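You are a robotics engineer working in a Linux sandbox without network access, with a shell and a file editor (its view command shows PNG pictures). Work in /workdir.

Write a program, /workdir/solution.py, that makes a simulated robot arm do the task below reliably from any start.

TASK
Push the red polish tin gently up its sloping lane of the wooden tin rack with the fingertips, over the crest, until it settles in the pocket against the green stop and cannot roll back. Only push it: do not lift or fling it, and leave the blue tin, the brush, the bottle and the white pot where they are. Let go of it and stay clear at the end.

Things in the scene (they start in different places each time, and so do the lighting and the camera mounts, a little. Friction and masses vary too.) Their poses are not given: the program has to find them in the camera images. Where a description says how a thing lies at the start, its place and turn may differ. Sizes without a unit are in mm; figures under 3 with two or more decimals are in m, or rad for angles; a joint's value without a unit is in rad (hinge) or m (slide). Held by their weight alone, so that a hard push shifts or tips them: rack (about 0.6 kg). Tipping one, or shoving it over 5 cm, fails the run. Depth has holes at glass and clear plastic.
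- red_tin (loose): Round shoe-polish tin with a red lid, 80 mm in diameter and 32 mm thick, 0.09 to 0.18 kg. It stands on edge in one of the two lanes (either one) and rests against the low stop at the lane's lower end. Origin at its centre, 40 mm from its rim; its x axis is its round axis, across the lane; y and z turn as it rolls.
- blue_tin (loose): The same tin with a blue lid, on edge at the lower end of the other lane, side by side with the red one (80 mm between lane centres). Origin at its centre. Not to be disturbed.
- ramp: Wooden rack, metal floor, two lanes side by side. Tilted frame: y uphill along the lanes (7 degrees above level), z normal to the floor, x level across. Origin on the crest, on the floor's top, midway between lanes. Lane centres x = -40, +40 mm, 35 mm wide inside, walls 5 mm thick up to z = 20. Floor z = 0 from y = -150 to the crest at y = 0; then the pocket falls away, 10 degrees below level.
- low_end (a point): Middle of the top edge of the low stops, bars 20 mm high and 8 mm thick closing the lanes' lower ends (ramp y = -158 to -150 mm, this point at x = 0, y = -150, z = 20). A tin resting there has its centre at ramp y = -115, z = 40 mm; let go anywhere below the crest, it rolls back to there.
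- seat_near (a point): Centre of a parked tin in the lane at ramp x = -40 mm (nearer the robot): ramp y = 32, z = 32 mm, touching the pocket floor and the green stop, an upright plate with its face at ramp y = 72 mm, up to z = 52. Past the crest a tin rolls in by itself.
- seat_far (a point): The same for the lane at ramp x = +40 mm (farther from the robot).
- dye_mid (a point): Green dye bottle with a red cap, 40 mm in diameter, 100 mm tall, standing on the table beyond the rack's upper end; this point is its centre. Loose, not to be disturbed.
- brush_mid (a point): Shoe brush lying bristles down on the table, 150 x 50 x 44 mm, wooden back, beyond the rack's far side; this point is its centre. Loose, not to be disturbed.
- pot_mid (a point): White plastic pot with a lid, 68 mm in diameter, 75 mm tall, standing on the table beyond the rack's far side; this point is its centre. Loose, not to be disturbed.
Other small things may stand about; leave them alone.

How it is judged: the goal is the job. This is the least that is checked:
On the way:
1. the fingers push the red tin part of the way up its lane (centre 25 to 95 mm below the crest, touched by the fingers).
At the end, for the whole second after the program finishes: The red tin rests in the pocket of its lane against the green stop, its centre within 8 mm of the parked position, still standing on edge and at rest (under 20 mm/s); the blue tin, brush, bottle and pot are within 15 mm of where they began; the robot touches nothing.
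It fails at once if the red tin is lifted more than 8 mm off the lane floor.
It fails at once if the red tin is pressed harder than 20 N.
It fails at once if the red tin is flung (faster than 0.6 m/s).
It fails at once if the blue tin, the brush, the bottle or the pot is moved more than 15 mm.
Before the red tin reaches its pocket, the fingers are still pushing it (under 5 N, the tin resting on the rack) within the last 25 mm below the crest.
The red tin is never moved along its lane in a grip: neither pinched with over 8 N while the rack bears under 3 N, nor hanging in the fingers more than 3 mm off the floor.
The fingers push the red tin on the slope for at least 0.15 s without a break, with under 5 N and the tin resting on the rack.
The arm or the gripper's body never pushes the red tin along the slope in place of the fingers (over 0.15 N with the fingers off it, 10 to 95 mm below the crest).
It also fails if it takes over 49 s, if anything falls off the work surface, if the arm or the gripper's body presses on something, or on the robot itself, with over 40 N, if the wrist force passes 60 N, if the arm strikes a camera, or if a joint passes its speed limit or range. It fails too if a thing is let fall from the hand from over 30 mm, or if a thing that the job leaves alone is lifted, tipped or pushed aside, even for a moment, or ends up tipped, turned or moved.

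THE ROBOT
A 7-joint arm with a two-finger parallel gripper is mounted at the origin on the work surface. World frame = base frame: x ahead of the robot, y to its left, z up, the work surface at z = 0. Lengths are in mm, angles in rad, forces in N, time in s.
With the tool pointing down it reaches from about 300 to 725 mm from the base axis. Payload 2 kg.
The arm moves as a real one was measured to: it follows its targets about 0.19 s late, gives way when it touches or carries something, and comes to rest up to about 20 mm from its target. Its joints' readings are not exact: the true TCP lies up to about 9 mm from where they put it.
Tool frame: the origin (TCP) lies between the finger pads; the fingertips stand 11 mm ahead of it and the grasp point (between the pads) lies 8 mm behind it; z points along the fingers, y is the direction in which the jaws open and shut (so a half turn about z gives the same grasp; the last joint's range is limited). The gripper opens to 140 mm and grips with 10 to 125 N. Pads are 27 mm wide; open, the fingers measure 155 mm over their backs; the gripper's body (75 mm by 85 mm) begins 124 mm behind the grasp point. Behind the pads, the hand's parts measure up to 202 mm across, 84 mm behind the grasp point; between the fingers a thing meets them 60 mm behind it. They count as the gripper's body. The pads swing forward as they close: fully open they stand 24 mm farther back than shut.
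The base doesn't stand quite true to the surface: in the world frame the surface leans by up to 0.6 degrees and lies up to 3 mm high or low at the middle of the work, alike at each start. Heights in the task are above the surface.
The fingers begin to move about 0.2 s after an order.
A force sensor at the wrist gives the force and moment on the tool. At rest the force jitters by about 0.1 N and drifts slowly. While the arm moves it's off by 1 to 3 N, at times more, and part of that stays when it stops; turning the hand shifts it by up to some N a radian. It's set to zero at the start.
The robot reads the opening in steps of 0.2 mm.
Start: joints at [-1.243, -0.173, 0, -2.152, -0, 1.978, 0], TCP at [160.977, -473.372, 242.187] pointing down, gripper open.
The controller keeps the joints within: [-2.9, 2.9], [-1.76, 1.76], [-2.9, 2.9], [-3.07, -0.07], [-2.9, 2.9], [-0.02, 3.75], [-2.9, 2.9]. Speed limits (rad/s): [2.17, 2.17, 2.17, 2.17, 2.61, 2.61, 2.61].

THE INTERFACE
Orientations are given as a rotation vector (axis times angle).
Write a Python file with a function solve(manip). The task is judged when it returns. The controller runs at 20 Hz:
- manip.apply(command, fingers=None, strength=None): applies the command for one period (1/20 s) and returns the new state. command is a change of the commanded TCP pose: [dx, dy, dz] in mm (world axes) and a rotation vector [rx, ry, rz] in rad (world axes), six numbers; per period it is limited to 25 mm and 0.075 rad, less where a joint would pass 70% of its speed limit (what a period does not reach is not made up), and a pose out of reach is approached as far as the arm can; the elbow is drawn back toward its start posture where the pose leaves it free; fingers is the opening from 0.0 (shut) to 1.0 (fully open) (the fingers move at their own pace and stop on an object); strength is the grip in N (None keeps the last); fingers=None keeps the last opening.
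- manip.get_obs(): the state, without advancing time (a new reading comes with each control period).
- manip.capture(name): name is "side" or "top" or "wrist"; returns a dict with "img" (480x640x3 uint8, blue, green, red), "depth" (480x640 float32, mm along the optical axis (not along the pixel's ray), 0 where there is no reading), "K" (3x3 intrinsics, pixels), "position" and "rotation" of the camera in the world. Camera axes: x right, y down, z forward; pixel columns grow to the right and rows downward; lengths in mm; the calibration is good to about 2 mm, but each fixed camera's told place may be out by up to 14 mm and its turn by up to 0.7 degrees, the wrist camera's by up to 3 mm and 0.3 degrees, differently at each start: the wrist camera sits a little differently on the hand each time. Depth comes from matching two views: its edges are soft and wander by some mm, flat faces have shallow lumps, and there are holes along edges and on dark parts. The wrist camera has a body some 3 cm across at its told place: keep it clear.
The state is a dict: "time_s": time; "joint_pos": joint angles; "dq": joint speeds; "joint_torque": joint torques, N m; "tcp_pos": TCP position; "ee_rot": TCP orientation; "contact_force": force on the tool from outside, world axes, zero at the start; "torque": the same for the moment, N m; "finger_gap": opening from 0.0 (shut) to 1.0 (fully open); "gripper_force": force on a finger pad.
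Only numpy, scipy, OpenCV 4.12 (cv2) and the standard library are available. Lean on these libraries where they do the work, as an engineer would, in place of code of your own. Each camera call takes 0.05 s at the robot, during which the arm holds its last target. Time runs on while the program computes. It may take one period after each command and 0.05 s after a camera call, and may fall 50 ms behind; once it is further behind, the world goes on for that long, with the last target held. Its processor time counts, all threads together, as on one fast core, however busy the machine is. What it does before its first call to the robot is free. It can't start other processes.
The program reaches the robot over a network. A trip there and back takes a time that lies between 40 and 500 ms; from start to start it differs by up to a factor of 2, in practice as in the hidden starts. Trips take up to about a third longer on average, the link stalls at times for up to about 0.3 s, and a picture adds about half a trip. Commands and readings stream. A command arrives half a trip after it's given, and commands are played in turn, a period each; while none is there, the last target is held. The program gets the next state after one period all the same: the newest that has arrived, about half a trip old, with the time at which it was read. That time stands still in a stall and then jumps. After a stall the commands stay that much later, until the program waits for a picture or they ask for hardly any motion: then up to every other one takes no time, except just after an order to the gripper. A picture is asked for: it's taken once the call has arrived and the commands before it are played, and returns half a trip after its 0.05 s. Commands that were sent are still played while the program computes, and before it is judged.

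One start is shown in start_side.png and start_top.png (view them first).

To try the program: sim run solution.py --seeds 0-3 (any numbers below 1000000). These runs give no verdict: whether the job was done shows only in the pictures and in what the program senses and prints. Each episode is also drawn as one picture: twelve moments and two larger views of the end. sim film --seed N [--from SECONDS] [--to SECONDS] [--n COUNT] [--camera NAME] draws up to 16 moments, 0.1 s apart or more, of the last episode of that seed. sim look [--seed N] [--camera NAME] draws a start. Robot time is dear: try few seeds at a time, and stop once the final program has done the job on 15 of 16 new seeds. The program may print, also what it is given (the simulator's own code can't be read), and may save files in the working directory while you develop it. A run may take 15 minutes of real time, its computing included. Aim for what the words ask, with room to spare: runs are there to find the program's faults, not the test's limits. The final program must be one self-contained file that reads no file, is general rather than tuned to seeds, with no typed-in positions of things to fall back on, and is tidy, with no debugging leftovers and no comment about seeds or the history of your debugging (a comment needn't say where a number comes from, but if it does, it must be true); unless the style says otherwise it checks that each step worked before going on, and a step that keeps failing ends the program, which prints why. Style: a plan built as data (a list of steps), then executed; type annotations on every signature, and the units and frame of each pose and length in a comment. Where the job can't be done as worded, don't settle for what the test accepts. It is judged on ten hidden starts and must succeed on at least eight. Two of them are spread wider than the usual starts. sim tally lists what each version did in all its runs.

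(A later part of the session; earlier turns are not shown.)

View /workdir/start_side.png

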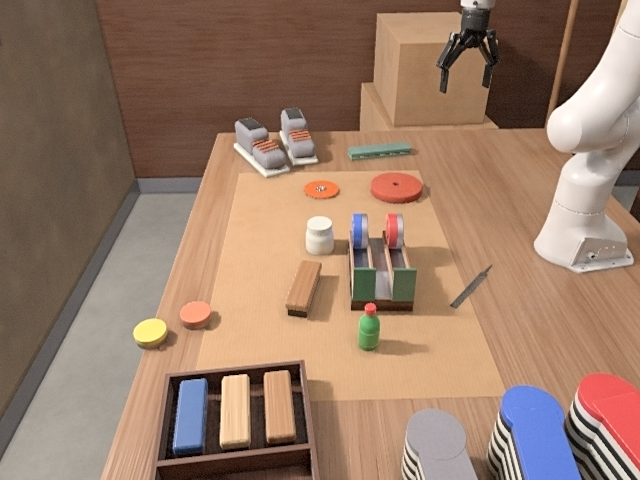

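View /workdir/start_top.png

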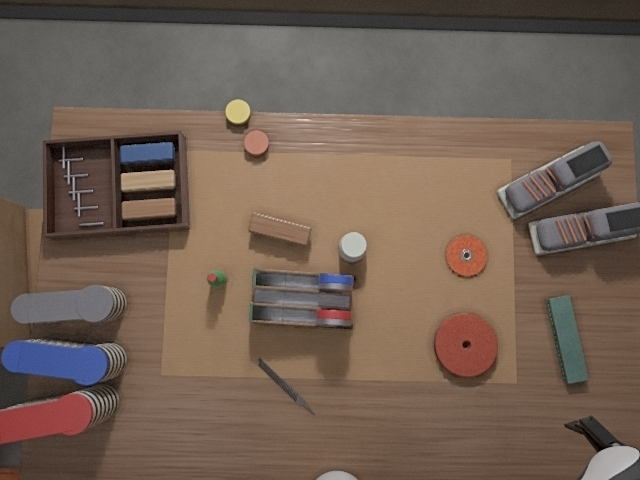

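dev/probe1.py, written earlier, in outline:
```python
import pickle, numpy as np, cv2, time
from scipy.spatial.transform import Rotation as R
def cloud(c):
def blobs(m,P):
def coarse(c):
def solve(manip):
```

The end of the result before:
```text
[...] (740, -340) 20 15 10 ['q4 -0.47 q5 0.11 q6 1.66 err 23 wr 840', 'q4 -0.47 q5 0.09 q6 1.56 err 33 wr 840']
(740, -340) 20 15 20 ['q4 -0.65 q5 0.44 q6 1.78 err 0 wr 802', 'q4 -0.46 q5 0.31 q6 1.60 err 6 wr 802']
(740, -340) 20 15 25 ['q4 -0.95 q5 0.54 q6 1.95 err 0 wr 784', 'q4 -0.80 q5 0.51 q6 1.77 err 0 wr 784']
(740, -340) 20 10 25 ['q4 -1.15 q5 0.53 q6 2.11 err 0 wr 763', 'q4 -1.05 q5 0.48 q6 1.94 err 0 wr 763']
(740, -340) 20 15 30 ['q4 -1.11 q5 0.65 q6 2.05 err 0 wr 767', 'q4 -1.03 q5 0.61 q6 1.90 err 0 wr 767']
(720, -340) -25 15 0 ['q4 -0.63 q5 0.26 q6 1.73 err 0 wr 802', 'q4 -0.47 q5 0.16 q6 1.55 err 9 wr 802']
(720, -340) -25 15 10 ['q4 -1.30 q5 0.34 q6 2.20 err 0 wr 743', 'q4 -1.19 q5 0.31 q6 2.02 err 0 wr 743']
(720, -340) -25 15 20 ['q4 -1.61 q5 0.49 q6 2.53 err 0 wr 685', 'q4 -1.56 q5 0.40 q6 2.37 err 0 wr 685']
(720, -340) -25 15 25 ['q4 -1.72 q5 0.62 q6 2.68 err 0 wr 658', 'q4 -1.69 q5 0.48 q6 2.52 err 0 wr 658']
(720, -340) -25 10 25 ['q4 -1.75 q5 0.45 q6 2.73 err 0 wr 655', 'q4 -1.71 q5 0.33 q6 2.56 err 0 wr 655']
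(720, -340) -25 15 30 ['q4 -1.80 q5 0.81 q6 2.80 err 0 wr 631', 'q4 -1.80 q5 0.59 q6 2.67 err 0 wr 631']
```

```bash
cd /workdir; cat > dev/a4.py <<'E'
import pickle,sys
sys.path.insert(0,'dev')
from probe1 import *
d=pickle.load(open('data/p1_550.pkl','rb'));w,s=d['w'][0]
m=cv2.erode(((w['depth']>0)&(w['depth']<250)&(w['img'].max(2)<90)).astype('u1'),np.ones((5,5)))>0
T=R.from_rotvec(s['ee_rot']).inv().apply(cloud(w)[m]-s['tcp_pos'])
prof=[]
for z in range(5,-140,-10):
    q=T[(T[:,2]>z-5)&(T[:,2]<z+5)&(abs(T[:,0])<25)]
    if len(q):print(z,len(q),np.percentile(q[:,0],[1]),np.percentile(q[:,1],[.5,99.5]));prof.append((z,np.percentile(abs(q[:,1]),99)+1))
for lean in (0,10,15,20,25):
    a=np.radians(lean);o=[]
    for z,h in prof:
        L=11-z;x=L*np.sin(a)+h*np.cos(a);up=33+L*np.cos(a)-h*np.sin(a);o.append(np.hypot(max(64-x,0),max(up-80,0)))
    print(lean,min(o))
P=cloud(d['top']);print('disc heights',P[330,455],P[240,455],P[300,455],'lasts',P[372,60],P[430,40])
E
python3 dev/a4.py
```

```text
5 10 [-12.49] [-3.59  5.96]
-5 70 [-12.87] [-3.63  6.08]
-15 85 [-13.2] [-3.71  6.32]
-25 150 [-13.31] [-3.83  7.16]
-35 226 [-13.36] [-9.64  7.38]
-45 270 [-13.22] [-9.95  6.73]
-55 226 [-16.85] [-9.64 13.05]
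-65 859 [-18.02] [-17.02  28.52]
-75 1918 [-12.22] [-29.37  32.67]
-85 2037 [-12.02] [-32.44  36.11]
-95 2711 [-11.85] [-35.78  39.08]
-105 3649 [-12.02] [-38.74  42.  ]
-115 4966 [-12.05] [-41.75  45.43]
-125 4499 [-16.13] [-45.53  47.07]
-135 5919 [-17.] [-50.53  54.06]
0 47.56306672480213
10 34.08777328206989
15 27.24805106687549
20 20.359122437085148
25 13.438192504005045
disc heights [ 381.67 -259.8    15.  ] [ 601.17 -275.67   -1.05] [ 453.82 -269.94  -11.32] lasts [310.72 629.2  133.35] [196.55 647.86 170.44]
```

```bash
cd /workdir; cat > solution.py <<'E'
"""Push the red polish tin up its lane of the rack and into the pocket.

The top camera finds the rack roughly and the wrist camera finds it exactly. The shut
fingertips then go down behind the tin and follow the lane until the tin is over the crest.
The job is the list PLAN at the end of this file.

Lengths are in mm, angles in rad, forces in N and times in s. Frames:
  world  the robot's base frame.
  ramp   origin on the crest between the lanes, x across, y uphill, z normal to the floor.
  lane   the ramp frame, shifted along x to the middle of the red tin's lane.
  tool   origin at the TCP, z along the fingers, y along the jaws; the camera is on the -x side.
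"""

from dataclasses import dataclass
from itertools import product
from typing import Any

import cv2
import numpy as np
from numpy.typing import ArrayLike
from scipy.optimize import least_squares
from scipy.spatial.transform import Rotation

# Rack and tins.
SLOPE = np.radians(7.0)  # rad, lanes above level
CREST_BEND = np.radians(17.0)  # rad, pocket floor below the line of the lanes
LANE_X = 40.0  # mm, ramp frame, the lane centres lie at plus and minus this x
TIN_RADIUS = 40.0  # mm
TIN_HALF_WIDTH = 16.0  # mm
TIN_START = (-115.0, 40.0)  # mm, lane frame (y, z), centre of a tin against the low stop
TIN_PARKED = (32.0, 32.0)  # mm, lane frame (y, z), centre of a tin against the green stop

# Hand.
FINGERTIP = np.array([-13.5, 0.0, 11.0])  # mm, tool frame, leading edge of the shut fingertips
WRIST = np.array([0.0, 0.0, -340.0])  # mm, tool frame, the arm's wrist
WRIST_REACH = 730.0  # mm, world frame, comfortable distance of the wrist from the base axis
HAND_TILT = np.radians(15.0)  # rad, back from the vertical, so that the fingertips lead
MAX_LEAN = np.radians(20.0)  # rad, sideways from the vertical; more would crowd the other lane
# Tool to world: fingers down, camera on the +y side.
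HAND_DOWN = Rotation.from_matrix([[0, -1, 0], [-1, 0, 0], [0, 0, -1]])

# Motion.
PERIOD = 0.05  # s
EASE_PERIODS = 12  # periods taken to speed up and to slow down
TURN_SPEED = 0.5  # rad/s
TRIM_GAIN = 1.5  # 1/s, integral gain on the fingertip's position error
MAX_TRIM = 25.0  # mm, along each world axis
SETTLE_TIME = 3.0  # s, allowed for coming to rest at a goal
SETTLED_PERIODS = 5  # periods in a row within tolerance that count as arrived
GRIP = 20.0  # N, holds the empty fingers shut
ATTEMPTS = 3  # tries for each step

# Vision.
LID_HEIGHTS = (65.0, 150.0)  # mm, world z, band that holds the upper halves of the tins
MIN_LID_PIXELS = 40
FIT_POINTS = 2000
FIT_TOLERANCE = 5.0  # mm, a point this near the rack's model supports the fit
MIN_SUPPORT = 0.7  # share of the points that must support the fit


class StepFailed(Exception):
    """An action did not have its intended result; the message says why."""


@dataclass(frozen=True)
class Pose:
    """A local frame placed in the world."""

    position: np.ndarray  # mm, world frame
    rotation: Rotation  # local to world

    def to_world(self, points: ArrayLike) -> np.ndarray:
        return np.asarray(points) @ self.rotation.as_matrix().T + self.position

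    def to_local(self, points: ArrayLike) -> np.ndarray:
        return (np.asarray(points) - self.position) @ self.rotation.as_matrix()


# ---------------------------------------------------------------------------------- vision


class View:
    """One camera picture as a world point per pixel, with masks of the lid colours."""

    def __init__(self, shot: dict[str, Any]) -> None:
        depth = shot["depth"]  # mm, camera z
        rows, columns = np.indices(depth.shape)
        rays = np.dstack([columns, rows, np.ones_like(depth)]) @ np.linalg.inv(shot["K"]).T
        camera = Pose(np.asarray(shot["position"]), Rotation.from_rotvec(shot["rotation"]))
        self.points = camera.to_world(rays * depth[..., None])  # mm, world frame
        self.valid = depth > 0
        hue, saturation, _ = cv2.split(cv2.cvtColor(shot["img"], cv2.COLOR_BGR2HSV))
        self.red = self.valid & ((hue < 6) | (hue > 170)) & (saturation > 100)
        self.blue = self.valid & (hue > 100) & (hue < 130) & (saturation > 80)

    def lids(self, colour: np.ndarray) -> list[np.ndarray]:
        """Middles (mm, world frame) of the patches of a colour mask that could be tin lids."""
        height = self.points[..., 2]
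        mask = colour & (height > LID_HEIGHTS[0]) & (height < LID_HEIGHTS[1])
        joined = cv2.morphologyEx(mask.astype(np.uint8), cv2.MORPH_CLOSE, np.ones((5, 5)))
        count, labels, stats, _ = cv2.connectedComponentsWithStats(joined)
        patches = [self.points[mask & (labels == label)] for label in range(1, count)
                   if stats[label, cv2.CC_STAT_AREA] >= MIN_LID_PIXELS]
        return [np.median(patch, axis=0) for patch in patches
                if np.ptp(patch, axis=0).max() < 3 * TIN_RADIUS]


def thinned(points: np.ndarray) -> np.ndarray:
    """An even sample of at most FIT_POINTS of the points."""
    return points[::len(points) // FIT_POINTS + 1]


def inside(points: np.ndarray, low: ArrayLike, high: ArrayLike) -> np.ndarray:
    """Mask of the points within the box with corners low and high (mm, the points' frame)."""
    return ((points > low) & (points < high)).all(axis=1)


def box_distance(points: np.ndarray, low: ArrayLike, high: ArrayLike) -> np.ndarray:
    """Signed distances (mm) to the box with corners low and high (mm, the points' frame)."""
    beyond = np.maximum(low - points, points - high)
    return np.linalg.norm(np.maximum(beyond, 0), axis=1) + np.minimum(beyond.max(axis=1), 0)


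def rack_distance(points: np.ndarray) -> np.ndarray:
    """Signed distances (mm) of points (mm, ramp frame) to the rack with both tins at the start."""
    across = np.abs(np.abs(points[:, 0]) - LANE_X)  # mm, from the nearer lane's centre
    folded = np.column_stack([across, points[:, 1:]])
    radial = np.column_stack([across, np.linalg.norm(points[:, 1:] - TIN_START, axis=1)])
    pocket = Rotation.from_euler("x", CREST_BEND).apply(points)  # y runs down the pocket
    tin = np.array([TIN_HALF_WIDTH, TIN_RADIUS])
    return np.min([
        box_distance(points, (-62.5, -158, -30), (62.5, 0, 0)),  # sloping floor
        box_distance(pocket, (-62.5, 0, -30), (62.5, 75, 0)),  # pocket floor
        box_distance(folded, (17.5, -158, -25), (22.5, 72, 20)),  # lane walls
        box_distance(folded, (-22.5, -158, -5), (22.5, -150, 20)),  # low stops
        box_distance(folded, (-22.5, 72, -25), (22.5, 78, 52)),  # green stops
        box_distance(radial, -tin, tin),
    ], axis=0)


def guess_ramp(red: np.ndarray, blue: np.ndarray) -> Pose:
    """Rough ramp frame from the tops of the two lids (mm, world frame)."""
    middle = (red + blue) / 2
    outward = (red - blue)[:2] * np.sign((red - blue)[:2] @ middle[:2])  # along ramp x
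    rotation = Rotation.from_euler("ZX", [np.arctan2(outward[1], outward[0]), SLOPE])
    between_lids = (0.0, TIN_START[0], TIN_START[1] + 0.8 * TIN_RADIUS)  # mm, ramp frame
    return Pose(middle - rotation.apply(between_lids), rotation)


def adjusted(pose: Pose, change: np.ndarray) -> Pose:
    """The pose moved by change: a shift (mm) and a rotation vector (rad), in world axes."""
    return Pose(pose.position + change[:3], Rotation.from_rotvec(change[3:]) * pose.rotation)


def fit_ramp(cloud: np.ndarray, ramp: Pose) -> tuple[Pose, float]:
    """Refine a ramp frame on a cloud (mm, world frame); also give the share of points it fits."""

    def misfit(change: np.ndarray, start: Pose, points: np.ndarray) -> np.ndarray:
        return rack_distance(adjusted(start, change).to_local(points))

    cloud = cloud[cloud[:, 2] > ramp.position[2] - 25.0]  # mm, world z: leaves out the table
    for softness in (6.0, 1.5):  # mm, misfit beyond which a point loses weight
        near = inside(ramp.to_local(cloud), (-75, -165, -40), (75, 90, 86))  # mm, ramp frame
        points = thinned(cloud[near])
        if len(points) < FIT_POINTS / 4:
            return ramp, 0.0
        fit = least_squares(misfit, np.zeros(6), args=(ramp, points), loss="cauchy",
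                            f_scale=softness, x_scale=[10, 10, 10, 0.1, 0.1, 0.1],
                            ftol=1e-3, max_nfev=20)
        ramp = adjusted(ramp, fit.x)
    return ramp, float(np.mean(np.abs(fit.fun) < FIT_TOLERANCE))


def find_lane(view: View) -> Pose:
    """The lane frame: fits the rack under each red and blue pair of lids and keeps the best."""
    pairs = [(red, blue) for red, blue in product(view.lids(view.red), view.lids(view.blue))
             if abs(np.linalg.norm(red - blue) - 2 * LANE_X) < 2 * TIN_HALF_WIDTH]
    if not pairs:
        raise StepFailed("no red and blue tins are seen side by side")
    cloud = view.points[view.valid]
    fits = [(*fit_ramp(cloud, guess_ramp(red, blue)), red) for red, blue in pairs]
    ramp, support, red = fits[np.argmax([support for _, support, _ in fits])]
    if support < MIN_SUPPORT:
        raise StepFailed(f"the rack's shape fits only {support:.0%} of the points seen")
    return Pose(ramp.to_world((np.copysign(LANE_X, ramp.to_local(red)[0]), 0, 0)), ramp.rotation)


def find_tin(view: View, lane: Pose) -> np.ndarray:
    """Centre of the red tin (mm, lane frame y and z), from a circle fitted to its lid's rim."""
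    points = lane.to_local(view.points[view.red])
    above_walls = inside(points, (-14, -165, 25), (14, 80, 95))  # mm, lane frame
    rim = thinned(points[above_walls])[:, 1:]
    if len(rim) < MIN_LID_PIXELS:
        raise StepFailed("the red tin is not seen in its lane")

    def misfit(centre: np.ndarray) -> np.ndarray:
        return np.linalg.norm(rim - centre, axis=1) - TIN_RADIUS

    return least_squares(misfit, np.median(rim, axis=0) - (0, TIN_RADIUS), loss="cauchy").x


# ---------------------------------------------------------------------------------- motion


def hand_rotation(lane: Pose) -> Rotation:
    """Tool to world rotation for the push, leaning toward the robot only as far as reach needs."""
    yaw = lane.rotation.as_euler("ZXY")[0]  # rad, about world z
    for lean in np.linspace(0.0, MAX_LEAN, 11):
        rotation = Rotation.from_euler("ZXY", [yaw, HAND_TILT, -lean]) * HAND_DOWN
        wrists = lane.to_world([BEHIND_TIN, PAST_CREST]) + rotation.apply(WRIST - FINGERTIP)
        if np.linalg.norm(wrists[:, :2], axis=1).max() < WRIST_REACH:
            break
    return rotation


class Robot:
    """The arm, steered by its fingertips, and what it knows of the lane."""

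    def __init__(self, manip: Any) -> None:
        self.manip = manip
        self.state: dict[str, Any] = manip.get_obs()
        self.target = self.tcp()  # the commanded TCP pose
        self.aim = self.fingertip()  # mm, world frame, where the fingertip is meant to be
        self.trim = np.zeros(3)  # mm, world frame, added to the aim against sag and friction
        self.lane: Pose | None = None

    def tcp(self) -> Pose:
        """The measured tool frame."""
        return Pose(np.array(self.state["tcp_pos"]), Rotation.from_rotvec(self.state["ee_rot"]))

    def fingertip(self) -> np.ndarray:
        """The measured fingertip position (mm, world frame)."""
        return self.tcp().to_world(FINGERTIP)

    def look(self, camera: str) -> View:
        return View(self.manip.capture(camera))

    def command(self, aim: np.ndarray, rotation: Rotation) -> None:
        """For one period, aim the shut fingertips at a point (mm, world frame)."""
        target = Pose(aim + self.trim - rotation.apply(FINGERTIP), rotation)
        change = np.concatenate([target.position - self.target.position,
                                 (rotation * self.target.rotation.inv()).as_rotvec()])
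        self.state = self.manip.apply(change, fingers=0.0, strength=GRIP)
        self.aim, self.target = aim, target

    def move(self, goal: np.ndarray, rotation: Rotation, speed: float, tolerance: float,
             max_force: float) -> None:
        """Take the fingertips straight to goal (mm, world frame) at speed (mm/s)."""
        start, start_rotation = self.aim, self.target.rotation
        start_force = np.array(self.state["contact_force"])  # N, world axes
        turn = (rotation * start_rotation.inv()).as_rotvec()  # rad, world axes
        length = np.linalg.norm(goal - start)  # mm
        heading = (goal - start) / max(length, 1.0)

        def advance(aim: np.ndarray, aim_rotation: Rotation, trimmed_axes: np.ndarray) -> None:
            last_reading = self.state["time_s"]
            self.command(aim, aim_rotation)
            if self.state["time_s"] > last_reading:
                self.trim += TRIM_GAIN * PERIOD * trimmed_axes @ (aim - self.fingertip())
                self.trim = np.clip(self.trim, -MAX_TRIM, MAX_TRIM)
            force = np.linalg.norm(self.state["contact_force"] - start_force)
            if force > max_force:
                raise StepFailed(f"the hand met a force of {force:.1f} N")

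        # The arm lags along its path, so on the way only the error across the path is trimmed.
        periods = int(max(length / speed, np.linalg.norm(turn) / TURN_SPEED) / PERIOD) + 1
        pace = np.convolve(np.ones(periods), np.hanning(EASE_PERIODS))
        for share in np.cumsum(pace) / pace.sum():
            advance(start + share * (goal - start),
                    Rotation.from_rotvec(share * turn) * start_rotation,
                    np.eye(3) - np.outer(heading, heading))

        settled = 0
        for _ in range(round(SETTLE_TIME / PERIOD)):
            advance(goal, rotation, np.eye(3))
            miss = np.linalg.norm(goal - self.fingertip())  # mm
            settled = settled + 1 if miss < tolerance else 0
            if settled == SETTLED_PERIODS:
                return
        raise StepFailed(f"the fingertips did not settle, and are {miss:.1f} mm from their goal")


# --------------------------------------------------------------------------------- actions


@dataclass(frozen=True)
class FindLane:
    """Locate the red tin's lane with a camera."""

    camera: str

    def run(self, robot: Robot) -> None:
        robot.lane = find_lane(robot.look(self.camera))


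@dataclass(frozen=True)
class Hold:
    """Keep the arm still, with the fingers ordered shut."""

    duration: float  # s

    def run(self, robot: Robot) -> None:
        for _ in range(round(self.duration / PERIOD)):
            robot.command(robot.aim, robot.target.rotation)


@dataclass(frozen=True)
class Move:
    """Move the fingertips in a straight line and check that they arrive."""

    goal: tuple[float, float, float]  # mm, lane frame
    speed: float  # mm/s
    tolerance: float = 4.0  # mm
    max_force: float = 8.0  # N, change of the wrist force since the move began

    def run(self, robot: Robot) -> None:
        robot.move(robot.lane.to_world(self.goal), hand_rotation(robot.lane),
                   self.speed, self.tolerance, self.max_force)


@dataclass(frozen=True)
class ExpectShut:
    """Check that the fingers are shut."""

    max_gap: float = 0.02  # share of the full opening

    def run(self, robot: Robot) -> None:
        if robot.state["finger_gap"] > self.max_gap:
            raise StepFailed(f"the fingers are still {robot.state['finger_gap']:.0%} open")


@dataclass(frozen=True)
class ExpectTin:
    """Check with the wrist camera where the red tin is."""

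    centre: tuple[float, float]  # mm, lane frame (y, z)
    tolerance: float = 6.0  # mm

    def run(self, robot: Robot) -> None:
        seen = find_tin(robot.look("wrist"), robot.lane)
        print(f"red tin seen at lane y = {seen[0]:.1f}, z = {seen[1]:.1f} mm")
        miss = np.linalg.norm(seen - self.centre)  # mm
        if miss > self.tolerance:
            raise StepFailed(f"the red tin is {miss:.1f} mm from where it should be")


Action = FindLane | Hold | Move | ExpectShut | ExpectTin


@dataclass(frozen=True)
class Step:
    """Actions that must all work, and what to do after a try in which one did not."""

    name: str
    actions: tuple[Action, ...]
    recovery: tuple[Action, ...] = ()


# ------------------------------------------------------------------------------------ plan

# Fingertip positions: mm, lane frame. The push runs just below the tin's axis, above the walls.
VIEWPOINT = (0.0, -200.0, 135.0)
HIGH_VIEWPOINT = (0.0, -215.0, 165.0)
BEHIND_TIN = (0.0, -175.0, 35.0)
PAST_CREST = (0.0, -20.0, 35.0)  # the tin is over the crest and rolls on by itself
CLEAR = (0.0, -65.0, 125.0)

PLAN: list[Step] = [
    Step("find the rack", (FindLane("top"),)),
    Step("shut the fingers", (Hold(1.5), ExpectShut())),
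    Step("go above the rack's low end", (Move(VIEWPOINT, speed=220.0, tolerance=8.0),)),
    Step("measure the lane", (Hold(0.3), FindLane("wrist")),
         recovery=(Move(HIGH_VIEWPOINT, speed=80.0, tolerance=8.0),)),
    Step("go down behind the tin", (Move(BEHIND_TIN, speed=50.0), ExpectTin(TIN_START)),
         recovery=(Move(VIEWPOINT, speed=80.0, tolerance=8.0, max_force=30.0),
                   Hold(0.3), FindLane("wrist"))),
    Step("push the tin into the pocket",
         (Move(PAST_CREST, speed=25.0), Hold(1.0), ExpectTin(TIN_PARKED)),
         recovery=(Move(BEHIND_TIN, speed=60.0, max_force=30.0),)),
    Step("withdraw", (Move(CLEAR, speed=80.0, tolerance=10.0), Hold(0.3), ExpectTin(TIN_PARKED))),
]


def perform(robot: Robot, name: str, actions: tuple[Action, ...]) -> bool:
    """Run the actions in turn; at the first that fails, print why and return False."""
    try:
        for action in actions:
            action.run(robot)
    except StepFailed as failure:
        print(f"{name}: failed, {failure}")
        return False
    return True


def execute(robot: Robot, step: Step) -> bool:
    """Try a step up to ATTEMPTS times, recovering after each failure; say whether it worked."""
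    for _ in range(ATTEMPTS):
        if perform(robot, step.name, step.actions):
            return True
        if not perform(robot, f"{step.name} (recovery)", step.recovery):
            break
    return False


def solve(manip: Any) -> None:
    robot = Robot(manip)
    for step in PLAN:
        if not execute(robot, step):
            print(f"Stopped: could not {step.name}.")
            return
    print("Done: the red tin is parked and the hand is clear.")
E
cat > dev/off.py <<'E'
import sys,pickle,time,glob;sys.path.insert(0,'.')
from solution import *
import solution as S
np.set_printoptions(precision=1,suppress=True)
of=S.fit_ramp
def f(c,r):
    o=of(c,r);print('      support',round(o[1],2),'guess off',o[0].to_local(r.position),end=' ');return o
S.fit_ramp=f
for fn in glob.glob('data/p1_*'):
    d=pickle.load(open(fn,'rb'))
    for c in [d['top']]+[w for w,s in d['w'][:2]]:
        t=time.process_time();v=View(c);l=find_lane(v);print(l.position,l.rotation.as_euler('ZXY',degrees=True),round(time.process_time()-t,2),find_tin(v,l))
E
python3 dev/off.py
cat > dev/tail.py <<'E'

_solve=solve
def solve(manip):
    import pickle
    L={'s':[],'c':[],'lane':[]};rb=[]
    oi=Robot.__init__
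    def init(self,m): oi(self,m);rb.append(self)
    Robot.__init__=init
    class M:
        def get_obs(s): return manip.get_obs()
        def apply(s,c,**k):
            o=manip.apply(c,**k);L['s'].append((o,rb[0].aim.copy(),rb[0].trim.copy()));return o
        def capture(s,n):
            c=manip.capture(n);L['c'].append((n,c));return c
    try: _solve(M())
    finally:
        Robot.__init__=oi
        l=rb[0].lane;L['lane']=(l.position,l.rotation.as_rotvec());f=f'/workdir/data/r_{int(l.position[0])}_{int(l.position[1])}.pkl'
        pickle.dump(L,open(f,'wb'));print(f)
E
cat > dev/show.py <<'E'
import sys,pickle;sys.path.insert(0,'.')
from solution import *
np.set_printoptions(precision=1,suppress=True,floatmode='fixed')
for fn in sys.argv[2:]:
    L=pickle.load(open(fn,'rb'));l=Pose(L['lane'][0],Rotation.from_rotvec(L['lane'][1]));print(fn,l.rotation.as_euler('ZXY',degrees=True))
    for s,aim,trim in L['s'][::int(sys.argv[1])]:
        p=l.to_local(Pose(s['tcp_pos'],Rotation.from_rotvec(s['ee_rot'])).to_world(FINGERTIP))
        if p[2]<145:print(f"{s['time_s']:.2f}",p,'aim',l.to_local(aim)[1:],'trim',l.rotation.inv().apply(trim),'F',l.rotation.inv().apply(s['contact_force']),'q4',s['joint_pos'][3].round(2))
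E
```

```text
      support 0.94 guess off [-4.4 15.8 -2.9] [513.5  62.1  46.9] [18.2  8.1 -0.4] 0.19 [-114.7   38.6]
      support 0.99 guess off [-10.9  21.8   1.7] [524.6  31.1  50.4] [17.4  6.   0.3] 0.22 [-116.1   41.5]
      support 0.99 guess off [-6.9  4.2  7.3] [524.7  31.8  49.4] [17.5  5.9  0.4] 0.21 [-115.8   40.3]
      support 0.92 guess off [13.2 10.1 -3.2] [645.3 -97.1  61. ] [-16.8   7.9  -0.2] 0.24 [-116.6   39.5]
      support 0.76 guess off [-3.6  7.4  2.5] [617.2 -90.6  48. ] [-5.4  5.6 -0.7] 0.22 [-133.4   41.1]
      support 0.99 guess off [12.4 -1.5  4.9] [ 634.8 -109.8   46.5] [-17.2   6.    0.1] 0.53 [-115.7   40.4]
```

```bash
cd /workdir; python3 - <<'E'
s=open('solution.py').read()
s=s.replace("MIN_SUPPORT = 0.7  # share of the points that must support the fit\n","")
s=s.replace("def find_lane(view: View) -> Pose:","def find_lane(view: View, min_support: float) -> Pose:").replace("support < MIN_SUPPORT","support < min_support")
s=s.replace("    camera: str\n\n","    camera: str\n    min_support: float  # share of the points that must support the fit\n\n").replace("find_lane(robot.look(self.camera))","find_lane(robot.look(self.camera), self.min_support)")
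s=s.replace('FindLane("top")','FindLane("top", min_support=0.8)').replace('FindLane("wrist")','FindLane("wrist", min_support=0.93)')
s=s.replace("in (6.0, 1.5):","in (15.0, 5.0, 1.5):")
open('solution.py','w').write(s)
E
sed -i 's/find_lane(v)/find_lane(v,.5)/' dev/off.py
cat >> dev/off.py <<'E'
        rng=np.random.default_rng(0);cl=v.points[v.valid];r=Pose(l.to_world((-40,0,0)),l.rotation);bad=[]
        for k in range(25):
            ch=rng.uniform(-1,1,6)*[15,25,10,0,0,.25];o,sp=of(cl,adjusted(r,ch));e=np.linalg.norm(o.position-r.position)
            if e>3:bad.append((round(e),round(sp,2),round(ch[5],2)))
        print('   bad',bad)
E
python3 dev/off.py
```

```text
      support 0.93 guess off [-4.4 15.5 -3.1] [513.4  62.3  46.7] [18.1  8.4  0.2] 0.24 [-114.7   39.3]
   bad []
      support 0.99 guess off [-10.9  21.8   1.6] [524.6  31.1  50.4] [17.4  6.   0.4] 0.32 [-116.1   41.6]
   bad []
      support 0.99 guess off [-6.9  4.2  7.3] [524.7  31.8  49.3] [17.5  5.9  0.4] 0.28 [-115.8   40.4]
   bad [(9, 0.67, np.float64(-0.24))]
      support 0.92 guess off [13.2 10.1 -3.2] [645.3 -97.   61. ] [-16.8   7.9  -0.2] 0.37 [-116.6   39.5]
   bad []
      support 0.99 guess off [-26.6  11.2   1.8] [ 634.8 -109.6   47.5] [-17.2   6.1   0.1] 0.43 [-116.3   40.8]
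   bad [(13, 0.69, np.float64(-0.22)), (13, 0.7, np.float64(-0.24))]
      support 0.99 guess off [12.3 -1.4  5. ] [ 634.8 -109.9   46.5] [-17.3   6.    0.1] 0.61 [-115.6   40.4]
   bad [(12, 0.72, np.float64(-0.22)), (12, 0.72, np.float64(-0.24))]
```

```bash
cd /workdir; cat solution.py dev/tail.py > dev/logged.py; sim run dev/logged.py --seeds 1; sim run dev/logged.py --seeds 46; python3 dev/show.py 6 data/r_*
```

```text
seed 1: ran (21.52 s, 0.18 s of it while the program computed)
  peaks (forces smoothed over 0.04 s; joint_speed as a share of its limit): {'wrist_N': 1.55, 'joint_speed': 0.22}
  printed:
    red tin seen at lane y = -113.3, z = 40.3 mm
    red tin seen at lane y = 35.4, z = 35.7 mm
    red tin seen at lane y = 33.5, z = 34.8 mm
    Done: the red tin is parked and the hand is clear.
    /workdir/data/r_526_31.pkl
seed 1 drawn, picture: /workdir/pics/film_4_1.png
1 run
seed 46: ran (20.95 s, 0.17 s of it while the program computed)
  peaks (forces smoothed over 0.04 s; joint_speed as a share of its limit): {'wrist_N': 1.38, 'joint_speed': 0.32}
  printed:
    red tin seen at lane y = -114.1, z = 41.0 mm
    red tin seen at lane y = 34.7, z = 35.6 mm
    red tin seen at lane y = 33.2, z = 34.7 mm
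    Done: the red tin is parked and the hand is clear.
    /workdir/data/r_655_-136.pkl
seed 46 drawn, picture: /workdir/pics/film_5_46.png
1 run
data/r_526_31.pkl [17.4  5.8  0.3]
4.19 [-128.8 -214.0  142.9] aim [-195.0  132.8] trim [ 1.0 -0.6  4.6] F [-0.7 -0.6 -0.3] q4 -1.99
4.49 [ -67.5 -195.2  132.4] aim [-176.7  122.5] trim [ 1.2 -0.9  4.9] F [0.1 0.6 0.2] q4 -1.86
4.80 [ -13.3 -177.5  121.7] aim [-173.1  120.5] trim [ 1.2 -0.8  5.1] F [ 1.2  0.1 -0.2] q4 -1.72
5.09 [  -1.9 -176.9  119.0] aim [-173.1  120.5] trim [3.7 0.5 5.5] F [-0.1 -0.3 -0.3] q4 -1.68
5.40 [  -0.3 -177.2  121.3] aim [-173.1  120.5] trim [3.8 0.8 5.6] F [-0.0 -0.5 -0.5] q4 -1.67
6.03 [   0.4 -176.8  120.9] aim [-173.1  119.1] trim [3.5 2.1 5.6] F [-0.3 -0.5 -0.1] q4 -1.67
6.33 [   0.9 -175.9  120.0] aim [-173.4  107.0] trim [3.1 3.7 5.6] F [-0.1 -0.3 -0.4] q4 -1.67
6.62 [  -0.2 -173.0  111.3] aim [-173.7   92.4] trim [2.5 4.5 5.5] F [ 0.5 -0.2 -0.4] q4 -1.67
6.93 [  -2.0 -171.2   96.3] aim [-174.1   77.7] trim [3.0 3.7 5.6] F [-0.6  0.1 -0.6] q4 -1.68
7.22 [  -1.7 -171.8   82.3] aim [-174.4   63.1] trim [3.7 2.6 5.6] F [-0.1 -0.7 -0.9] q4 -1.7
7.53 [  -0.8 -173.1   67.7] aim [-174.7   48.4] trim [4.3 1.8 5.6] F [-0.1 -0.5 -0.7] q4 -1.72
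7.83 [  -0.0 -174.1   53.0] aim [-175.0   36.4] trim [4.4 1.4 5.6] F [-0.4  0.1  0.0] q4 -1.73
8.12 [   0.2 -174.5   41.9] aim [-175.0   35.0] trim [4.3 1.2 5.0] F [ 0.5 -0.5 -0.7] q4 -1.74
8.43 [   0.4 -174.9   40.6] aim [-175.0   35.0] trim [4.2 1.1 2.3] F [ 0.2 -0.1 -0.4] q4 -1.74
8.72 [   0.3 -175.0   38.9] aim [-175.0   35.0] trim [4.1 1.1 0.0] F [ 0.2 -0.3 -0.5] q4 -1.74
9.28 [   0.1 -174.9   35.2] aim [-175.0   35.0] trim [ 4.0  1.0 -1.1] F [ 0.0 -0.3 -0.5] q4 -1.74
9.57 [   0.1 -174.9   35.1] aim [-172.8   35.0] trim [ 3.9  1.0 -1.2] F [ 0.0 -0.3 -0.2] q4 -1.74
9.86 [   1.0 -172.8   33.9] aim [-165.7   35.0] trim [ 3.8  1.0 -1.1] F [-0.1 -0.5 -0.3] q4 -1.75
10.17 [   3.3 -166.6   30.6] aim [-158.3   35.0] trim [ 2.9  1.0 -0.0] F [ 0.0 -0.1  0.1] q4 -1.76
10.47 [   4.2 -160.4   28.9] aim [-150.8   35.0] trim [1.1 1.0 2.5] F [ 0.2 -0.6 -0.6] q4 -1.77
10.78 [   2.7 -153.1   32.0] aim [-143.4   35.0] trim [-0.5  1.0  4.8] F [-0.1 -0.1 -0.7] q4 -1.79
11.07 [   1.1 -147.5   35.2] aim [-135.9   35.0] trim [-1.4  1.0  5.5] F [-0.1 -0.9  0.1] q4 -1.81
11.38 [   0.4 -140.3   36.3] aim [-128.5   35.0] trim [-1.7  1.0  5.2] F [ 0.8 -1.0  0.1] q4 -1.83
11.67 [   0.5 -133.1   36.0] aim [-121.1   35.0] trim [-1.9  1.0  4.6] F [ 0.0 -1.5 -0.4] q4 -1.85
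11.97 [   0.3 -125.7   35.4] aim [-113.6   35.0] trim [-2.1  1.0  4.3] F [ 0.7 -1.6  0.0] q4 -1.87
12.27 [  -0.1 -118.3   35.0] aim [-106.2   35.0] trim [-2.2  1.0  4.2] F [ 0.6 -0.9 -0.6] q4 -1.89
12.56 [  -0.3 -111.0   34.9] aim [-98.7  35.0] trim [-2.1  1.0  4.2] F [ 0.7 -1.1 -0.0] q4 -1.91
12.88 [  -0.2 -103.1   35.0] aim [-91.3  35.0] trim [-2.0  1.0  4.3] F [ 0.7 -1.0 -0.3] q4 -1.92
13.17 [ -0.2 -95.8  35.0] aim [-83.9  35.0] trim [-1.9  1.0  4.3] F [ 0.5 -0.5  0.3] q4 -1.94
13.47 [ -0.2 -88.1  35.0] aim [-76.4  35.0] trim [-1.8  1.0  4.3] F [-0.0 -1.1  0.0] q4 -1.95
13.78 [ -0.2 -80.6  35.0] aim [-69.0  35.0] trim [-1.7  1.0  4.3] F [ 0.6 -1.0 -0.3] q4 -1.97
14.07 [ -0.2 -73.1  35.0] aim [-61.5  35.0] trim [-1.6  1.0  4.3] F [ 0.6 -0.9 -0.0] q4 -1.98
14.38 [ -0.2 -65.6  35.0] aim [-54.1  35.0] trim [-1.5  1.0  4.3] F [ 0.1 -0.8  0.2] q4 -2.0
14.67 [ -0.2 -58.4  35.0] aim [-46.7  35.0] trim [-1.4  1.0  4.3] F [ 0.5 -1.1 -0.1] q4 -2.01
14.97 [ -0.2 -50.7  35.0] aim [-39.2  35.0] trim [-1.3  1.0  4.3] F [ 0.3 -1.2  0.1] q4 -2.03
15.28 [ -0.1 -43.2  35.0] aim [-31.8  35.0] trim [-1.3  1.0  4.3] F [ 0.2 -0.6 -0.5] q4 -2.04
15.53 [ -0.1 -36.7  35.0] aim [-24.4  35.0] trim [-1.2  1.0  4.3] F [ 0.2 -0.8 -0.3] q4 -2.05
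15.88 [ -0.7 -27.4  34.7] aim [-20.1  35.0] trim [-1.1  1.0  4.3] F [-0.1 -0.5 -0.6] q4 -2.06
16.16 [ -1.3 -22.8  34.3] aim [-20.0  35.0] trim [-0.6  1.8  4.6] F [ 0.1 -0.3 -0.7] q4 -2.07
16.47 [ -1.3 -22.7  34.5] aim [-20.0  35.0] trim [-0.3  2.4  4.7] F [ 0.1 -0.4 -0.5] q4 -2.07
16.77 [ -0.8 -21.8  34.6] aim [-20.0  35.0] trim [-0.3  2.4  4.7] F [-0.1 -0.4 -0.4] q4 -2.07
17.07 [ -0.9 -22.0  34.6] aim [-20.0  35.0] trim [-0.3  2.4  4.7] F [ 0.0 -0.7 -0.7] q4 -2.07
17.63 [ -0.8 -22.0  34.6] aim [-20.0  35.0] trim [-0.3  2.6  4.8] F [ 0.1 -0.3 -0.5] q4 -2.07
17.93 [ -0.7 -22.0  34.7] aim [-23.0  41.1] trim [0.1 3.4 5.2] F [ 0.2  0.0 -0.6] q4 -2.07
18.23 [  0.4 -26.0  40.5] aim [-33.0  61.0] trim [0.3 4.2 5.6] F [ 0.0 -0.0 -0.5] q4 -2.07
18.53 [  2.1 -34.3  59.0] aim [-43.4  81.7] trim [-0.3  5.5  6.3] F [-0.4 -0.1  0.3] q4 -2.06
18.82 [  3.5 -40.5  80.3] aim [-53.7 102.5] trim [-1.5  5.6  6.3] F [-0.2 -0.6 -0.5] q4 -2.02
19.13 [  4.1 -48.6 102.5] aim [-63.1 121.3] trim [-3.3  4.3  5.6] F [-0.2 -0.9 -0.8] q4 -1.98
19.43 [  3.7 -57.8 119.5] aim [-65.0 125.0] trim [-5.1  2.4  4.7] F [ 0.4 -0.7  0.1] q4 -1.94
19.73 [  2.4 -61.0 122.2] aim [-65.0 125.0] trim [-6.3  0.4  6.1] F [-0.2 -0.3 -0.5] q4 -1.93
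data/r_655_-136.pkl [4.1 6.3 0.4]
4.22 [-128.5 -223.1  141.7] aim [-212.2  132.3] trim [ 1.3 -4.0  5.0] F [ 0.8  0.2 -0.1] q4 -1.58
4.52 [ -64.4 -214.7  131.4] aim [-205.3  123.0] trim [ 1.1 -2.5  5.3] F [-0.5  0.0  0.5] q4 -1.4
4.82 [ -11.5 -207.4  121.4] aim [-204.0  121.2] trim [ 1.1 -1.6  5.7] F [ 1.3  0.0 -0.1] q4 -1.21
5.12 [   0.6 -209.5  119.3] aim [-204.0  121.2] trim [4.7 0.2 6.5] F [0.4 0.1 0.2] q4 -1.14
5.41 [   3.2 -209.3  123.2] aim [-204.0  121.2] trim [5.2 1.0 6.8] F [0.3 0.4 0.1] q4 -1.12
6.02 [   5.0 -207.5  123.3] aim [-203.8  120.6] trim [4.9 1.8 7.0] F [-0.0 -0.2 -0.1] q4 -1.12
6.32 [   5.5 -206.8  123.1] aim [-200.4  110.7] trim [4.5 2.9 7.4] F [-0.2 -0.3 -0.1] q4 -1.12
6.61 [   4.7 -200.7  115.4] aim [-195.7   96.7] trim [3.7 3.3 7.6] F [-0.2  0.1 -0.2] q4 -1.13
6.92 [   5.4 -195.8   98.1] aim [-191.0   82.8] trim [3.0 2.8 7.5] F [ 0.5  0.0 -0.4] q4 -1.17
7.22 [   6.4 -192.7   81.8] aim [-186.4   68.8] trim [1.6 3.0 7.6] F [-0.1 -0.2  0.0] q4 -1.22
7.52 [   5.9 -188.5   67.0] aim [-181.7   54.8] trim [-0.5  4.0  8.0] F [-0.0  0.2  0.6] q4 -1.26
7.81 [   3.7 -182.8   54.2] aim [-177.0   41.0] trim [-2.2  4.9  8.4] F [-0.0  0.1  0.6] q4 -1.32
8.12 [   1.0 -176.9   40.9] aim [-175.0   35.0] trim [-3.0  5.1  8.5] F [-0.1 -0.4 -0.1] q4 -1.37
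8.42 [  -0.8 -174.2   36.2] aim [-175.0   35.0] trim [-3.1  5.1  8.0] F [0.0 0.1 0.3] q4 -1.39
8.94 [  -1.1 -173.5   36.7] aim [-174.3   35.0] trim [-2.6  5.0  7.2] F [0.1 0.0 0.2] q4 -1.4
9.22 [  -0.8 -172.8   36.1] aim [-168.2   35.0] trim [-2.2  5.0  6.5] F [ 0.1  0.1 -0.1] q4 -1.4
9.54 [   0.6 -166.4   34.9] aim [-160.7   35.0] trim [-2.1  5.0  6.3] F [ 0.1  0.2 -0.1] q4 -1.42
9.83 [   1.0 -159.0   34.8] aim [-153.3   35.0] trim [-2.5  5.0  6.4] F [ 0.1 -0.3  0.1] q4 -1.44
10.14 [   0.6 -152.8   35.4] aim [-145.9   35.0] trim [-2.8  5.0  6.4] F [-0.1 -0.3  0.6] q4 -1.47
10.43 [   0.1 -146.0   35.7] aim [-138.4   35.0] trim [-3.0  5.0  6.1] F [ 0.1 -0.3  0.4] q4 -1.49
10.73 [  -0.1 -138.5   35.4] aim [-131.0   35.0] trim [-3.0  5.0  5.8] F [ 0.1 -0.5  0.2] q4 -1.52
11.03 [  -0.2 -131.3   35.0] aim [-123.5   35.0] trim [-2.9  5.0  5.7] F [-0.1 -0.6  0.3] q4 -1.54
11.34 [  -0.3 -123.4   34.9] aim [-116.1   35.0] trim [-2.8  5.0  5.7] F [-0.5 -0.7  0.3] q4 -1.57
11.64 [  -0.3 -115.9   34.9] aim [-108.7   35.0] trim [-2.7  5.0  5.8] F [ 0.0 -0.5  0.3] q4 -1.59
11.94 [  -0.3 -108.5   34.9] aim [-101.2   35.0] trim [-2.5  5.0  5.9] F [ 0.2 -0.7  0.2] q4 -1.61
12.24 [  -0.2 -101.0   34.9] aim [-93.8  35.0] trim [-2.4  5.0  5.9] F [ 0.2 -0.2 -0.1] q4 -1.63
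12.54 [ -0.2 -93.5  35.0] aim [-86.3  35.0] trim [-2.3  5.0  5.9] F [ 0.2 -0.7 -0.1] q4 -1.65
12.84 [ -0.1 -86.0  35.0] aim [-78.9  35.0] trim [-2.3  5.0  6.0] F [ 0.3 -0.4  0.3] q4 -1.67
13.13 [  0.0 -78.7  35.0] aim [-71.5  35.0] trim [-2.3  5.0  6.0] F [-0.2 -0.3  0.1] q4 -1.69
13.44 [  0.0 -71.0  35.0] aim [-64.0  35.0] trim [-2.3  5.0  6.0] F [-0.4 -0.4  0.3] q4 -1.7
13.73 [  0.0 -63.7  35.0] aim [-56.6  35.0] trim [-2.3  5.0  6.0] F [ 0.4 -0.4  0.1] q4 -1.72
14.04 [  0.1 -55.9  35.0] aim [-49.1  35.0] trim [-2.3  5.0  6.0] F [ 0.5 -0.5  0.7] q4 -1.74
14.33 [  0.1 -48.6  35.0] aim [-41.7  35.0] trim [-2.3  5.0  6.0] F [ 0.9 -0.6  0.2] q4 -1.76
14.64 [  0.1 -40.8  35.0] aim [-34.3  35.0] trim [-2.4  5.0  6.0] F [ 0.5 -0.8  0.3] q4 -1.77
14.93 [ -0.1 -33.1  34.9] aim [-26.8  35.0] trim [-2.4  5.0  6.0] F [0.2 0.4 0.3] q4 -1.79
15.24 [ -0.3 -24.0  34.2] aim [-20.7  35.0] trim [-2.3  5.0  6.2] F [-0.1 -0.2 -0.1] q4 -1.81
15.53 [ -0.4 -18.4  34.6] aim [-20.0  35.0] trim [-2.2  4.9  6.5] F [-0.1 -0.1  0.1] q4 -1.82
15.83 [ -0.8 -18.3  35.0] aim [-20.0  35.0] trim [-2.0  4.4  6.6] F [-0.1 -0.3  0.1] q4 -1.82
16.14 [ -1.0 -19.1  34.9] aim [-20.0  35.0] trim [-2.0  4.4  6.6] F [-0.2 -0.1 -0.1] q4 -1.82
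16.44 [ -1.0 -19.0  34.7] aim [-20.0  35.0] trim [-2.0  4.4  6.6] F [ 0.0  0.1 -0.2] q4 -1.82
16.97 [ -0.9 -19.1  34.7] aim [-20.0  35.0] trim [-2.0  4.4  6.6] F [-0.1  0.0 -0.0] q4 -1.82
17.26 [ -0.9 -19.1  34.7] aim [-21.9  38.7] trim [-1.6  4.1  6.4] F [-0.1  0.2  0.1] q4 -1.82
17.57 [ -0.9 -22.9  38.7] aim [-31.3  57.5] trim [-1.2  4.0  6.4] F [ 0.2  0.0 -0.3] q4 -1.82
17.86 [  0.7 -33.0  56.1] aim [-41.6  78.3] trim [-1.1  4.8  6.8] F [-0.3  0.3 -0.3] q4 -1.81
18.16 [  2.3 -41.0  78.6] aim [-52.0  99.0] trim [-1.7  5.2  7.0] F [ 0.5  0.2 -0.5] q4 -1.76
18.47 [  3.1 -48.8  97.7] aim [-62.0 118.9] trim [-2.5  4.7  6.7] F [ 0.3 -0.2  0.4] q4 -1.72
18.77 [  3.2 -55.1 112.8] aim [-65.0 125.0] trim [-3.9  3.6  6.2] F [ 0.2 -0.4 -0.5] q4 -1.69
19.07 [  2.8 -61.7 124.1] aim [-65.0 125.0] trim [-5.3  1.1  7.9] F [-0.0  0.0 -0.1] q4 -1.66
19.36 [  1.8 -62.5 124.4] aim [-65.0 125.0] trim [-5.5  0.9  8.0] F [-0.2  0.3  0.2] q4 -1.66
```

View /workdir/pics/film_5_46.png

```bash
cd /workdir; f=$(sim film --seed 1 --from 10 --to 17 --n 16 --camera wrist | grep -o '/workdir.*png'); cp $f m.png
```

View /workdir/m.png

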